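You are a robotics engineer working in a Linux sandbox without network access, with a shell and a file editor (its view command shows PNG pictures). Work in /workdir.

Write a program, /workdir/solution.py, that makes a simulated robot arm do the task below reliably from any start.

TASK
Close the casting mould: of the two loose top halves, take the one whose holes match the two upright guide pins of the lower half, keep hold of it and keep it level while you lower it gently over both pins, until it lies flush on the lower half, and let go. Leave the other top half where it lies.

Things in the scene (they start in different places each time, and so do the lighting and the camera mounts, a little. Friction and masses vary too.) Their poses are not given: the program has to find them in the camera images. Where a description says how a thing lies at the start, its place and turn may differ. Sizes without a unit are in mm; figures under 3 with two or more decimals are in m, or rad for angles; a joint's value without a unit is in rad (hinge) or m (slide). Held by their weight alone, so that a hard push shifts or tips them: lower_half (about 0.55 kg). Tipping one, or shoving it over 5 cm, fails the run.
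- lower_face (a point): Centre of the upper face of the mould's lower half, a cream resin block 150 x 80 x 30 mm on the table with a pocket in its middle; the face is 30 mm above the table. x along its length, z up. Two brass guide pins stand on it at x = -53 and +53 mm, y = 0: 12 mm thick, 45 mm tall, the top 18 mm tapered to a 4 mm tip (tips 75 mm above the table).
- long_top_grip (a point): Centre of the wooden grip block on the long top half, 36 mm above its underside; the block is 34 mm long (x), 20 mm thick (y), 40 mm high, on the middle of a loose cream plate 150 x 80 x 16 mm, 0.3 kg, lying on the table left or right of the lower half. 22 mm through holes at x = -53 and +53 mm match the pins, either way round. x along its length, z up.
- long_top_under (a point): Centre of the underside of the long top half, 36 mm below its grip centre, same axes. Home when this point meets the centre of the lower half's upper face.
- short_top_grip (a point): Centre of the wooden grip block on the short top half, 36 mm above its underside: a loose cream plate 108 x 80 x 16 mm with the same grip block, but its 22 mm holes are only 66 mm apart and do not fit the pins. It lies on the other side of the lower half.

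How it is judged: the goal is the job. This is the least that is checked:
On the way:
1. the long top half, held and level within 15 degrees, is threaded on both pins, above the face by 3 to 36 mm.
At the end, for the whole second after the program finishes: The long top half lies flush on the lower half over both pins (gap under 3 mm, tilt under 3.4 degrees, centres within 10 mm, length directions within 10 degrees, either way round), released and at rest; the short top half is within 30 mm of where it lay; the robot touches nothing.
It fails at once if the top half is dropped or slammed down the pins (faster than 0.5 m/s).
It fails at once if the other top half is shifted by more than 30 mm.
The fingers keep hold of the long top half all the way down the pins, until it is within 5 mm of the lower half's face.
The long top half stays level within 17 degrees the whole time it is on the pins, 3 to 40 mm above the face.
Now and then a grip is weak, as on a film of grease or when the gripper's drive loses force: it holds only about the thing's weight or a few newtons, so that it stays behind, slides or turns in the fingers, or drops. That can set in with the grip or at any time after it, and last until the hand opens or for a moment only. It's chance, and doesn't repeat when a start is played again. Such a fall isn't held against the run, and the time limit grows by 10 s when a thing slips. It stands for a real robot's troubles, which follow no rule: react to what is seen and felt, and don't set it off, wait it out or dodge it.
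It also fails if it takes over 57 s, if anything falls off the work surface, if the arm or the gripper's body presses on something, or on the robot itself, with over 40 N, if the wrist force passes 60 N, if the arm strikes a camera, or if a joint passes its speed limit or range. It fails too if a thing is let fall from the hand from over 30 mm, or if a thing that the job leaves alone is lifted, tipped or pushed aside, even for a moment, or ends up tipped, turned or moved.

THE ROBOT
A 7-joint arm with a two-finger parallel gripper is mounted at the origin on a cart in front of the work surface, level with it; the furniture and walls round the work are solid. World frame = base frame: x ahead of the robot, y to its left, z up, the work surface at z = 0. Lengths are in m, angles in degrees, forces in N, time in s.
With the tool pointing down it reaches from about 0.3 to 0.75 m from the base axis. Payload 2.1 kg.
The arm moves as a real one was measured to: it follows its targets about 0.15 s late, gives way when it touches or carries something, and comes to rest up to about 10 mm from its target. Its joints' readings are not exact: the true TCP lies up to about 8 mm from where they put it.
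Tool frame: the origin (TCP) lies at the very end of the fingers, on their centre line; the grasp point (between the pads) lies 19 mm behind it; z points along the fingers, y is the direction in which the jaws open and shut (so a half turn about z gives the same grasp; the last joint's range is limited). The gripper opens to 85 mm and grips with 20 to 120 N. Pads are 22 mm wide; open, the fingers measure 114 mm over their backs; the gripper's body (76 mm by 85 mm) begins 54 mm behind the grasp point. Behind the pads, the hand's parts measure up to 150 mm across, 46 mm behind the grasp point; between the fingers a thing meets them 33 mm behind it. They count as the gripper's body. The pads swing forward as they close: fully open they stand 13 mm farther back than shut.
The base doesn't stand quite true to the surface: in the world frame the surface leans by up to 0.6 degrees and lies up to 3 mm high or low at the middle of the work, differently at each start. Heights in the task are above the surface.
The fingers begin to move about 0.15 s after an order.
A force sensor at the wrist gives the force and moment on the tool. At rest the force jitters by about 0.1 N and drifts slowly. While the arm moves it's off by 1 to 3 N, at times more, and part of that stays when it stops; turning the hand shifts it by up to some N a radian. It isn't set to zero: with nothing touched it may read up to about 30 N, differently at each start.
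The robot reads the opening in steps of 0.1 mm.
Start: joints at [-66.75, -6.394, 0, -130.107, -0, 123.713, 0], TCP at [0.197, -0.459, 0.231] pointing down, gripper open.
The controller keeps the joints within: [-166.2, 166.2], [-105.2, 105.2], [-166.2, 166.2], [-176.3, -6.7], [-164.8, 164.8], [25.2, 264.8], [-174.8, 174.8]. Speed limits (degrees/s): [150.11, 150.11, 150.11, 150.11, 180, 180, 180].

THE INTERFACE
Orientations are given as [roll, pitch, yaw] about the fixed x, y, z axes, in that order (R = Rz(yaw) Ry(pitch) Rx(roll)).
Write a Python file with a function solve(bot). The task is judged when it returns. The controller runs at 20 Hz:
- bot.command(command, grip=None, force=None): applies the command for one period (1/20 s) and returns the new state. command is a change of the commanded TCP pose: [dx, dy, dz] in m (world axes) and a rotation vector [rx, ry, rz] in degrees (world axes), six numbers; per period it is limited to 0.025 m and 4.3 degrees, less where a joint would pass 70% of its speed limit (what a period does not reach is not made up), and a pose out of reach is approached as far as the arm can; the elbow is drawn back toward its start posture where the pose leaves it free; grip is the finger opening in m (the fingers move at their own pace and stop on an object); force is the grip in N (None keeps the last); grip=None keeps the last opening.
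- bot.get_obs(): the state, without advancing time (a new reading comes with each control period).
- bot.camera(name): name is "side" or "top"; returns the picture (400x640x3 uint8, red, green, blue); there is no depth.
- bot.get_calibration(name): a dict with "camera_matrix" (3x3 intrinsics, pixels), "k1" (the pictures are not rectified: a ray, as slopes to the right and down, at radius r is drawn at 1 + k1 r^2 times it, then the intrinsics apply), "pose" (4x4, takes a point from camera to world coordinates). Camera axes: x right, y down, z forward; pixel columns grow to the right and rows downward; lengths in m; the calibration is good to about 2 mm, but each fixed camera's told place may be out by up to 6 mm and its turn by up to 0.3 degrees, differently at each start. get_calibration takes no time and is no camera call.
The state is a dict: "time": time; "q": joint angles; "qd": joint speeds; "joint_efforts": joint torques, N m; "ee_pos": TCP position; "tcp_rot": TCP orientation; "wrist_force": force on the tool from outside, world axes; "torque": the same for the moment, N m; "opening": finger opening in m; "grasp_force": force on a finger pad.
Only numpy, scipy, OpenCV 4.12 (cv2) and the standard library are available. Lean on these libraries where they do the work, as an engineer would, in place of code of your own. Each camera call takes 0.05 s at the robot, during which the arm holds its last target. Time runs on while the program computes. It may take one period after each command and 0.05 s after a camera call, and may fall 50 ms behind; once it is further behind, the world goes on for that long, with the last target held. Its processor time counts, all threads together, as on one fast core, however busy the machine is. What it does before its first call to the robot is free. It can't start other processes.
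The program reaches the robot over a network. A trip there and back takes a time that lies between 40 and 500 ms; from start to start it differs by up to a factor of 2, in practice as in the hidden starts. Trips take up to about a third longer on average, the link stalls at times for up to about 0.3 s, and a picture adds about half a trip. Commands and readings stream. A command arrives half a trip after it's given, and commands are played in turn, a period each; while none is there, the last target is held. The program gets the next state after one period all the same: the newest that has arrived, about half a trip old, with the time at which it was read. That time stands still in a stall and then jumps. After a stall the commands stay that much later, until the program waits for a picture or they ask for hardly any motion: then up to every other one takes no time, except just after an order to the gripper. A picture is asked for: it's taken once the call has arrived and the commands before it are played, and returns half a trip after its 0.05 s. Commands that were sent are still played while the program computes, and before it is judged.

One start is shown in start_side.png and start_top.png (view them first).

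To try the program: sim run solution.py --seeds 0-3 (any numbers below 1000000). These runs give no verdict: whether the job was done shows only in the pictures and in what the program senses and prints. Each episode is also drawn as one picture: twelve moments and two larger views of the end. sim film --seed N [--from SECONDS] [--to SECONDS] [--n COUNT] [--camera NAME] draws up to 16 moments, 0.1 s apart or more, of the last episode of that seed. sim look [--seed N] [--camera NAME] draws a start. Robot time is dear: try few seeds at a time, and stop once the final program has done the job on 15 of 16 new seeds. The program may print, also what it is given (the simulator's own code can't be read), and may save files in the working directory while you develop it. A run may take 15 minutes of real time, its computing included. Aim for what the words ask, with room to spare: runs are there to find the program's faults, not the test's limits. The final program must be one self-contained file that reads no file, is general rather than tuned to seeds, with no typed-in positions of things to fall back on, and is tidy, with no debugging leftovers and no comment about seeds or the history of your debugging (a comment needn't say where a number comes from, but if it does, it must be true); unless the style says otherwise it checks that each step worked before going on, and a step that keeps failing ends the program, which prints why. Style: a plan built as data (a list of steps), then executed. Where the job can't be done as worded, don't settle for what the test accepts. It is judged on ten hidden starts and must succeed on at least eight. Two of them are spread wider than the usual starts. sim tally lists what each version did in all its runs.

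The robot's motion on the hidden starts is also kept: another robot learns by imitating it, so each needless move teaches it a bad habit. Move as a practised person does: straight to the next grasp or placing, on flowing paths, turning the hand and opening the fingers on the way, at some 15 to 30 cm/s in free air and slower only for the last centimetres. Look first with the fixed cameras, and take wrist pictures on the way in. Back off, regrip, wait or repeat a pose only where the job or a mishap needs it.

View /workdir/start_side.png

View /workdir/start_top.png

```bash
cd /workdir; ls -la; sim --help; sim run --help; sim look --help; sim film --help; nproc; python3 -c "import cv2,scipy,matplotlib"
```

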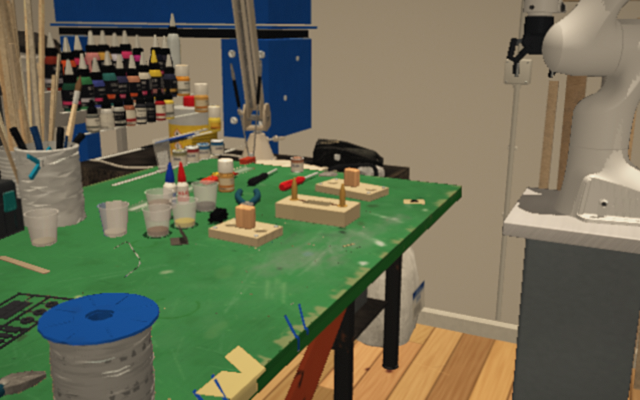

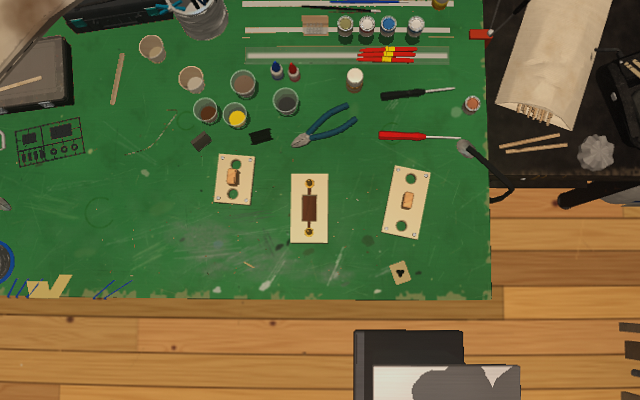

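```text
total 632
drwxr-xr-x  3 agent agent   4096 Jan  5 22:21 .
drwxr-xr-x 23 root  root    4096 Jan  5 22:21 ..
drwxr-xr-x  2 agent agent   4096 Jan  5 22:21 pics
-rw-r--r--  1 agent agent 316148 Jan  1  1970 start_side.png
-rw-r--r--  1 agent agent 311493 Jan  1  1970 start_top.png
usage: sim [-h] {run,look,film,tally} ...

positional arguments:
  {run,look,film,tally}

options:
  -h, --help            show this help message and exit
usage: sim run [-h] [--seeds SEEDS] [--film] program

positional arguments:
  program

options:
  -h, --help     show this help message and exit
  --seeds SEEDS
  --film
usage: sim look [-h] [--seed SEED] [--camera CAMERA]

options:
  -h, --help       show this help message and exit
  --seed SEED
  --camera CAMERA
usage: sim film [-h] [--seed SEED] [--from START] [--to STOP] [--n N]
                [--camera CAMERA]

options:
  -h, --help       show this help message and exit
  --seed SEED
  --from START
  --to STOP
  --n N
  --camera CAMERA
4
Traceback (most recent call last):
  File "<string>", line 1, in <module>
    import cv2,scipy,matplotlib
ModuleNotFoundError: No module named 'matplotlib'
```

```bash
cd /workdir; mkdir -p d; cat > probe.py <<'E'
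import numpy as np, cv2, pickle, glob, time
def solve(bot):
    o=bot.get_obs(); print(o)
    D={}
    for n in ('top','side'):
        D[n]=bot.camera(n); D[n+'_cal']=bot.get_calibration(n); print(bot.get_obs()['time'])
    D['top2']=bot.camera('top')
    print(D['top_cal'],D['side_cal'])
    pickle.dump(D,open('d/p_%d.pkl'%time.time_ns(),'wb'))
E
time sim run probe.py --seeds 0-3; ls d pics; sim look --seed 5; sim tally
```

```text
seed 0: ran (1.73 s)
  peaks (forces smoothed over 0.04 s; joint_speed as a share of its limit): {'wrist_N': 0.06, 'joint_speed': 0.0}
  printed:
    {'time': 0.0, 'q': array([-6.67509884e+01, -6.43395057e+00,  2.68977072e-03, -1.30156273e+02,
           -4.45787376e-06,  1.23702732e+02,  2.64918719e-03]), 'qd': array([-0.09420933, -0.02225258, -0.07792825,  0.00322565,  0.03507802,
            0.15487438,  0.04202981]), 'joint_efforts': array([-6.99908796e-02, -2.65971039e+01, -1.48461290e-01,  2.29638646e+01,
            6.62201157e-01,  2.43323276e+00, -1.31812397e-02]), 'ee_pos': array([ 0.19725189, -0.4590804 ,  0.23125809]), 'tcp_rot': array([ 1.79999694e+02,  1.95908112e-02, -6.67509623e+01]), 'wrist_force': array([  3.76388222,   7.31843508, -12.26375294]), 'torque': array([ 0.22373777, -0.01015324,  0.06057082]), 'grasp_force': 0.0, 'opening': 0.085386}
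    0.1083
    0.2583
    {'camera_matrix': array([[625.8031065 ,   0.        , 321.94251232],
           [  0.        , 625.8031065 , 205.35545223],
           [  0.        ,   0.        ,   1.        ]]), 'k1': -0.08670294051345537, 'pose': array([[ 0.00265805, -0.99381041,  0.11105769,  0.36011347],
           [-0.99998967, -0.00223198,  0.00396057,  0.26163817],
           [-0.00368818, -0.11106707, -0.99380607,  1.36382422],
           [ 0.        ,  0.        ,  0.        ,  1.        ]])} {'camera_matrix': array([[645.74885131,   0.        , 321.16088887],
           [  0.        , 645.74885131, 193.02483223],
           [  0.        ,   0.        ,   1.        ]]), 'k1': 0.03351029507156475, 'pose': array([[-0.90924759, -0.08190694,  0.40811772, -0.05817057],
           [-0.41591226,  0.21858616, -0.88274406,  1.41857444],
           [-0.01690602, -0.97237408, -0.23281504,  0.36571317],
           [ 0.        ,  0.        ,  0.        ,  1.        ]])}
seed 1: ran (1.76 s)
  peaks (forces smoothed over 0.04 s; joint_speed as a share of its limit): {'wrist_N': 0.05, 'joint_speed': 0.0}
  printed:
    {'time': 0.0, 'q': array([-6.67492854e+01, -6.43242253e+00,  3.19867921e-04, -1.30158020e+02,
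            4.69590607e-04,  1.23707266e+02, -7.06367420e-04]), 'qd': array([-0.08587678,  0.02037075,  0.10494952,  0.12090632,  0.07137241,
            0.04920976,  0.02766425]), 'joint_efforts': array([ 1.97936104e-01, -2.66408236e+01,  1.51691872e-01,  2.29635245e+01,
            6.80541933e-01,  2.43477259e+00, -1.36244942e-02]), 'ee_pos': array([ 0.19725108, -0.45908785,  0.23123791]), 'tcp_rot': array([-1.79999645e+02,  1.83307250e-02, -6.67485217e+01]), 'wrist_force': array([ 1.11311328, -6.91680617, -3.16075375]), 'torque': array([ 0.01868951, -0.00761593,  0.0057908 ]), 'grasp_force': 0.0, 'opening': 0.085386}
    0.1167
    0.275
    {'camera_matrix': array([[625.8031065 ,   0.        , 321.94251232],
           [  0.        , 625.8031065 , 205.35545223],
           [  0.        ,   0.        ,   1.        ]]), 'k1': -0.08670294051345537, 'pose': array([[-0.01920478, -0.99673098,  0.07847626,  0.37088989],
           [-0.99979959,  0.01870139, -0.00714448,  0.25928149],
           [ 0.00565351, -0.07859774, -0.99689038,  1.35750869],
           [ 0.        ,  0.        ,  0.        ,  1.        ]])} {'camera_matrix': array([[645.74885131,   0.        , 321.16088887],
           [  0.        , 645.74885131, 193.02483223],
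           [  0.        ,   0.        ,   1.        ]]), 'k1': 0.03351029507156475, 'pose': array([[-9.16565622e-01, -1.01165607e-01,  3.86875925e-01,
            -3.74888154e-02],
           [-3.99884231e-01,  2.31272642e-01, -8.86907868e-01,
             1.42579253e+00],
           [ 2.50755708e-04, -9.67614843e-01, -2.52431084e-01,
             3.83292694e-01],
           [ 0.00000000e+00,  0.00000000e+00,  0.00000000e+00,
             1.00000000e+00]])}
seed 2: ran (1.73 s)
  peaks (forces smoothed over 0.04 s; joint_speed as a share of its limit): {'wrist_N': 0.05, 'joint_speed': 0.0}
  printed:
    {'time': 0.0, 'q': array([-6.67470003e+01, -6.43232292e+00,  1.41104938e-03, -1.30156422e+02,
           -1.38497872e-03,  1.23708593e+02,  4.21730713e-04]), 'qd': array([ 0.06177705,  0.02048649,  0.07165676, -0.11606934,  0.04381973,
            0.02593778,  0.01890866]), 'joint_efforts': array([ -0.13277562, -26.58249992,  -0.23551944,  22.96797465,
             0.66667871,   2.43559724,  -0.03290488]), 'ee_pos': array([ 0.19727957, -0.45909538,  0.23125171]), 'tcp_rot': array([ 1.79998690e+02,  1.55064284e-02, -6.67452513e+01]), 'wrist_force': array([ -0.28066249,  -2.68512315, -10.50843466]), 'torque': array([ 0.07420498, -0.15061352,  0.03511171]), 'grasp_force': 0.0, 'opening': 0.085386}
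    0.1083
    0.2667
    {'camera_matrix': array([[625.8031065 ,   0.        , 321.94251232],
           [  0.        , 625.8031065 , 205.35545223],
           [  0.        ,   0.        ,   1.        ]]), 'k1': -0.08670294051345537, 'pose': array([[-0.02928858, -0.99353996,  0.10963816,  0.34348866],
           [-0.99948666,  0.03053423,  0.00969943,  0.24140444],
           [-0.01298449, -0.1092978 , -0.99392424,  1.38453597],
           [ 0.        ,  0.        ,  0.        ,  1.        ]])} {'camera_matrix': array([[645.74885131,   0.        , 321.16088887],
           [  0.        , 645.74885131, 193.02483223],
           [  0.        ,   0.        ,   1.        ]]), 'k1': 0.03351029507156475, 'pose': array([[-0.90672962, -0.07611553,  0.41478648, -0.03623461],
           [-0.42067303,  0.23226893, -0.87697511,  1.41790971],
           [-0.02959058, -0.96966879, -0.24262487,  0.38129474],
           [ 0.        ,  0.        ,  0.        ,  1.        ]])}
seed 3: ran (1.83 s)
  peaks (forces smoothed over 0.04 s; joint_speed as a share of its limit): {'wrist_N': 0.05, 'joint_speed': 0.0}
  printed:
    {'time': 0.0, 'q': array([-6.67486582e+01, -6.43287023e+00,  1.00895539e-03, -1.30156901e+02,
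            2.76152829e-03,  1.23706501e+02,  9.60029967e-04]), 'qd': array([ 0.01217687,  0.05599019, -0.02558521, -0.04204241, -0.00866869,
           -0.06981118, -0.01882145]), 'joint_efforts': array([-2.72559936e-01, -2.67534837e+01, -3.98856921e-01,  2.28886909e+01,
            6.61021947e-01,  2.43199386e+00, -8.74342497e-03]), 'ee_pos': array([ 0.19727035, -0.45908538,  0.23124949]), 'tcp_rot': array([-1.79997817e+02,  1.75304231e-02, -6.67501481e+01]), 'wrist_force': array([ 3.43607849, -0.04670957,  0.25663814]), 'torque': array([-0.00510777, -0.04820785,  0.0217411 ]), 'grasp_force': 0.0, 'opening': 0.085386}
    0.1333
    0.3083
    {'camera_matrix': array([[625.8031065 ,   0.        , 321.94251232],
           [  0.        , 625.8031065 , 205.35545223],
           [  0.        ,   0.        ,   1.        ]]), 'k1': -0.08670294051345537, 'pose': array([[-0.01241827, -0.99448196,  0.10417015,  0.34749181],
           [-0.99990001,  0.01305513,  0.00543408,  0.24661905],
           [-0.00676405, -0.10409225, -0.99454464,  1.37657731],
           [ 0.        ,  0.        ,  0.        ,  1.        ]])} {'camera_matrix': array([[645.74885131,   0.        , 321.16088887],
           [  0.        , 645.74885131, 193.02483223],
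           [  0.        ,   0.        ,   1.        ]]), 'k1': 0.03351029507156475, 'pose': array([[-0.89773966, -0.12197923,  0.42330198, -0.06227467],
           [-0.44015233,  0.20877842, -0.87331409,  1.41701348],
           [ 0.01814986, -0.97032605, -0.24111811,  0.36690036],
           [ 0.        ,  0.        ,  0.        ,  1.        ]])}
4 run
d:
p_1799187700850031882.pkl
p_1799187700882079385.pkl
p_1799187700948542443.pkl
p_1799187701059400962.pkl

pics:
picture: /workdir/pics/look_1.png
version 1, probe.py: 4 runs, on seeds 0-3; peak wrist force 0 N, highest fall 0 mm, largest shift of a thing to be left alone 0 mm
The program as it stands hasn't run.

real	0m7.663s
user	0m0.025s
sys	0m0.004s
```

```bash
cd /workdir; cat > v.py <<'E'
import pickle,glob,cv2,numpy as np
T=[];S=[]
for f in sorted(glob.glob('d/p_*.pkl')):
    D=pickle.load(open(f,'rb'))
    print(np.std(D['top'].astype(float)-D['top2']))
    T.append(cv2.resize(D['top'][130:290,170:490,::-1],None,fx=3,fy=3,interpolation=cv2.INTER_CUBIC))
    S.append(cv2.resize(D['side'][140:270,180:420,::-1],None,fx=4,fy=4,interpolation=cv2.INTER_CUBIC))
for n,L in (('T',T),('S',S)):
    cv2.imwrite(f'd/{n}.png',np.vstack([np.hstack(L[:2]),np.hstack(L[2:4])]))
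E
python3 v.py
```

View /workdir/d/T.png

View /workdir/d/S.png

View /workdir/pics/look_1.png

```text
0.832647412563372
0.8355149619899002
0.8476819036536648
0.878313244665556
```

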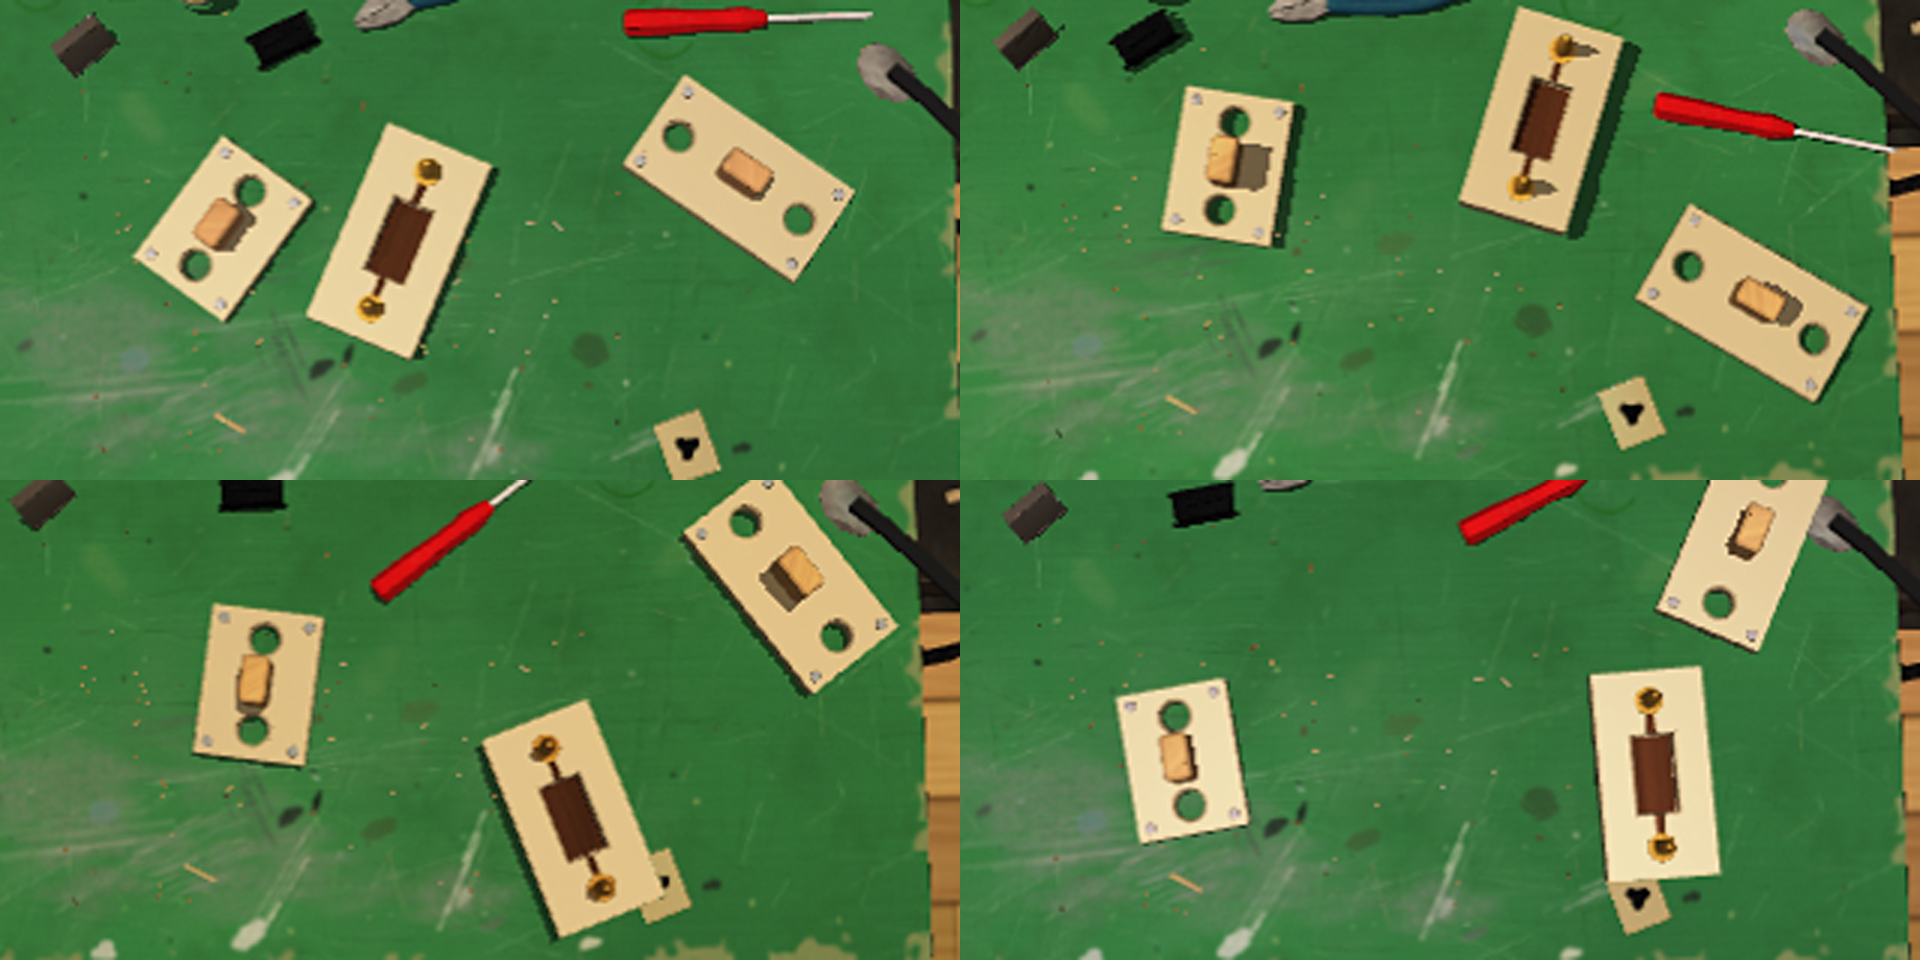

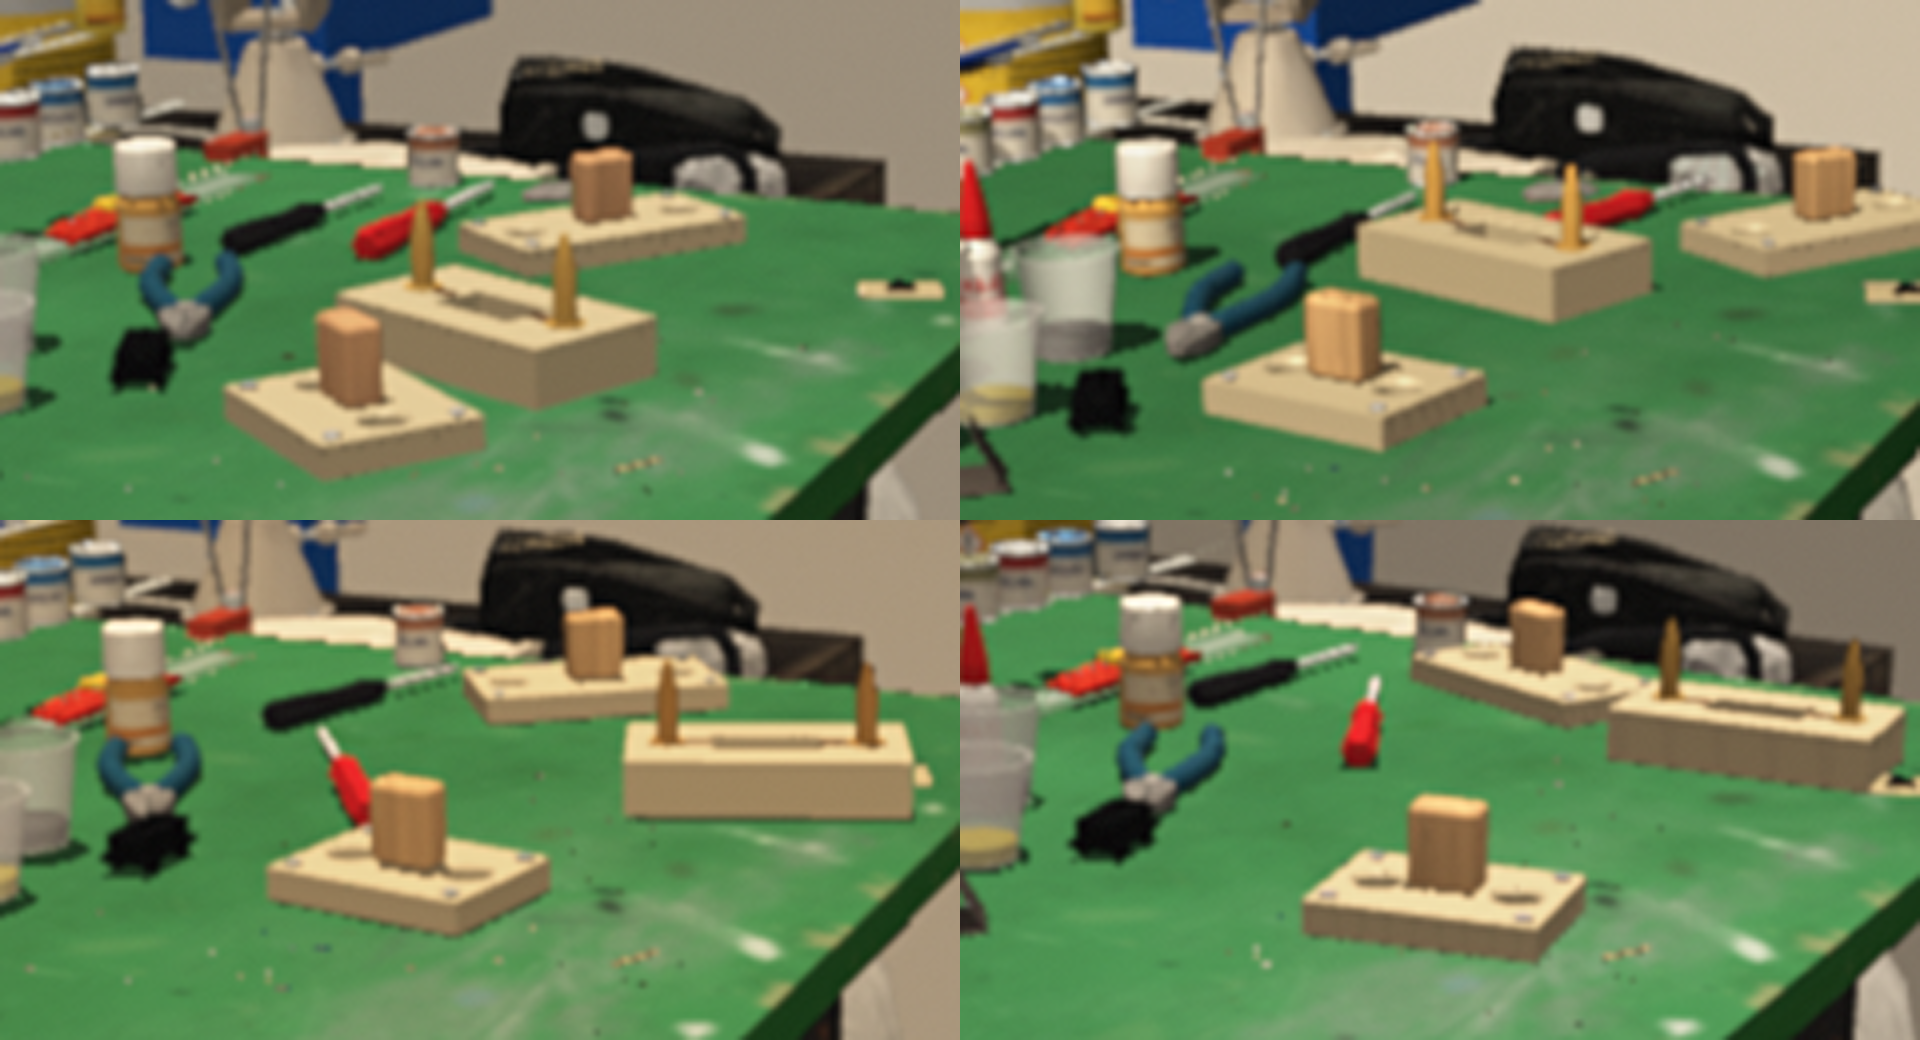

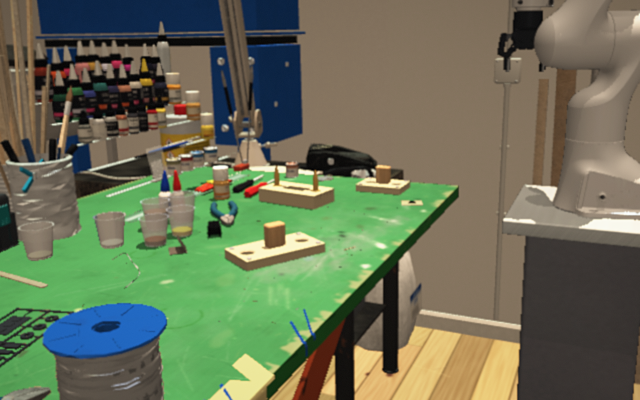

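```bash
cd /workdir; cat > vis0.py <<'E'
import cv2, numpy as np
from scipy.spatial.transform import Rotation as Rot
class Camera:
    def __init__(s,c):
        s.K=np.array(c['camera_matrix']); s.k1=c['k1']; P=np.array(c['pose']); s.R=P[:3,:3]; s.t=P[:3,3]
    def project(s,p):
        q=(p-s.t)@s.R; r=q[...,:2]/q[...,2:]
        r=r*(1+s.k1*(r**2).sum(-1,keepdims=True))
        return r*[s.K[0,0],s.K[1,1]]+s.K[:2,2]
def cream(im):
    h=cv2.cvtColor(im,cv2.COLOR_RGB2HSV)
    return (cv2.inRange(h,(14,35,140),(32,125,255))/255).astype(np.float32)
def find(im,cam,L,z,hole):
    c=.003
    X,Y=np.meshgrid(np.arange(.2,.9,c),np.arange(-.45,.65,c),indexing='ij')
    uv=cam.project(np.dstack([X,Y,0*X+z])).astype(np.float32)
    m=cv2.remap(cream(im),uv,None,cv2.INTER_LINEAR)
    n=32; a,b=np.mgrid[-n:n+1,-n:n+1]*c; best=(-1,)
    for yaw in np.radians(np.arange(-90,90,1.5)):
        x=abs(a*np.cos(yaw)+b*np.sin(yaw)); y=abs(-a*np.sin(yaw)+b*np.cos(yaw))
        ins=(x<L/2)&(y<.04); T=ins*2.-((x<L/2+.008)&(y<.048))
        if hole: T[np.hypot(x-hole,y)<.011]=-2; T[(x<.025)&(y<.018)]=0
        else: T[(x<.03)&(y<.015)]=-1; T[(x<.06)&(y<.005)]=-1
        r=cv2.matchTemplate(m,(T/T[T>0].sum()).astype(np.float32),cv2.TM_CCORR)
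        for f in find.excl: r[np.hypot(X[n:-n,n:-n]-f[0],Y[n:-n,n:-n]-f[1])<.06]=-1
        if not hole:
            g=cv2.blur(cv2.remap(im[...,0].copy(),uv,None,1),(5,5))[n:-n,n:-n]; r[g>130]=-1
        i,j=np.unravel_index(r.argmax(),r.shape)
        if r[i,j]>best[0]: best=(r[i,j],X[i+n,j+n],Y[i+n,j+n],yaw)
    return best
def both(im,cam):
    find.excl=[]
    lo=find(im,cam,.15,.03,0); find.excl=[lo[1:3]]
    return lo,find(im,cam,.15,.016,.053)
E
cat > t.py <<'E'
from vis0 import *
import pickle,glob
for f in sorted(glob.glob('d/p_*.pkl')):
    D=pickle.load(open(f,'rb')); cam=Camera(D['top_cal']); r=both(D['top'],cam); print(np.round(r,3).tolist())
    h=cv2.cvtColor(D['top'],cv2.COLOR_RGB2HSV)
    for o,z,zz in zip(r,(.03,.016),(.03,.056)):
        for p in ([o[1]-.03*np.sin(o[3]),o[2]+.03*np.cos(o[3]),z],[o[1],o[2],zz]):
            u,v=cam.project(np.array(p)).round().astype(int); print('  ',D['top'][v,u],h[v,u],end='')
    print()
E
python3 t.py
cat vis0.py > probe2.py; cat >> probe2.py <<'E'
import pickle,time
def solve(bot):
    D={'log':[]}
    def snap(k):
        D[k]={n:bot.camera(n) for n in ('top','side')}; D[k]['obs']=bot.get_obs()
    D['cal']={n:bot.get_calibration(n) for n in ('top','side')}
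    snap('start'); lo,pl=both(D['start']['top'],Camera(D['cal']['top'])); D['det']=(lo,pl)
    o=bot.get_obs(); cur=np.r_[o['ee_pos'],o['tcp_rot'][2]]
    def go(t,T,tag,grip=None,force=None,guard=None):
        nonlocal cur
        a=cur.copy(); n=int(T*20); f0=bot.get_obs()['wrist_force']
        for i in range(1,n+1):
            u=i/n; s=u if guard else u**3*(10-15*u+6*u*u); p=a+(np.array(t)-a)*s; d=p-cur; cur=p
            o=bot.command([*d[:3],0,0,d[3]],grip,force); D['log'].append((tag,cur.copy(),o))
            if guard and o['wrist_force'][2]-f0[2]>guard: break
    near=lambda a,b:b+(a-b+90)%180-90
    y1=near(np.degrees(pl[3]),-30); y2=near(np.degrees(lo[3]),y1)
    def fix(t,tag):
        go(cur,.5,tag); o=bot.get_obs(); go(cur+np.r_[np.array(t)-o['ee_pos'],0],.3,tag); go(cur,.5,tag)
    go([pl[1],pl[2],.1,y1],3,'app',.07); go([pl[1],pl[2],.032,y1],1,'down'); fix([pl[1],pl[2],.028],'fix')
    snap('pre'); go(cur,1.2,'close',0,60); snap('grip')
    go(cur+[0,0,.1,0],1,'lift'); go(cur,.5,'lifted'); snap('lift')
    go([lo[1],lo[2],.125,y2],1.8,'carry'); fix([lo[1],lo[2],.122],'fix2'); snap('hover')
    go(cur-[0,0,.08,0],2.5,'lower',guard=6); go(cur,.5,'seat'); snap('seat')
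    pickle.dump(D,open('d/q_%.4f.pkl'%D['cal']['top']['pose'][0,3],'wb'))
E
sim run probe2.py --seeds 3-5
```

```text
[[0.896, 0.5, 0.309, -0.393], [0.921, 0.548, 0.063, 0.969]]
   [232 209 160] [ 20  79 232]   [85 45 23] [ 11 186  85]   [225 197 146] [ 19  90 225]   [226 162  99] [ 15 143 226]
[[0.858, 0.569, 0.162, -0.34], [0.906, 0.431, 0.012, 1.021]]
   [223 194 139] [ 20  96 223]   [87 43 21] [ 10 193  87]   [222 192 139] [ 19  95 222]   [226 164  92] [ 16 151 226]
[[0.849, 0.395, 0.168, 0.34], [0.912, 0.566, 0.006, 0.654]]
   [225 194 136] [ 20 101 225]   [74 38 20] [ 10 186  74]   [226 195 137] [ 20 100 226]   [227 167  86] [ 17 158 227]
[[0.871, 0.437, 0.084, 0.079], [0.899, 0.614, 0.009, -0.419]]
   [240 224 180] [ 22  64 240]   [102  52  29] [  9 183 102]   [230 206 158] [ 20  80 230]   [232 178 110] [ 17 134 232]
seed 3: ran (17.95 s, 0.35 s of it while the program computed)
  peaks (forces smoothed over 0.04 s; joint_speed as a share of its limit): {'wrist_N': 9.09, 'joint_speed': 0.25}
seed 4: ran (17.98 s, 0.37 s of it while the program computed)
  peaks (forces smoothed over 0.04 s; joint_speed as a share of its limit): {'wrist_N': 1.18, 'joint_speed': 0.39}
seed 5: ran (17.95 s, 0.34 s of it while the program computed)
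  peaks (forces smoothed over 0.04 s; joint_speed as a share of its limit): {'wrist_N': 9.79, 'joint_speed': 0.58}
seed 3 drawn, picture: /workdir/pics/film_7_3.png
seed 4 drawn, picture: /workdir/pics/film_7_4.png
seed 5 drawn, picture: /workdir/pics/film_7_5.png
3 run
```

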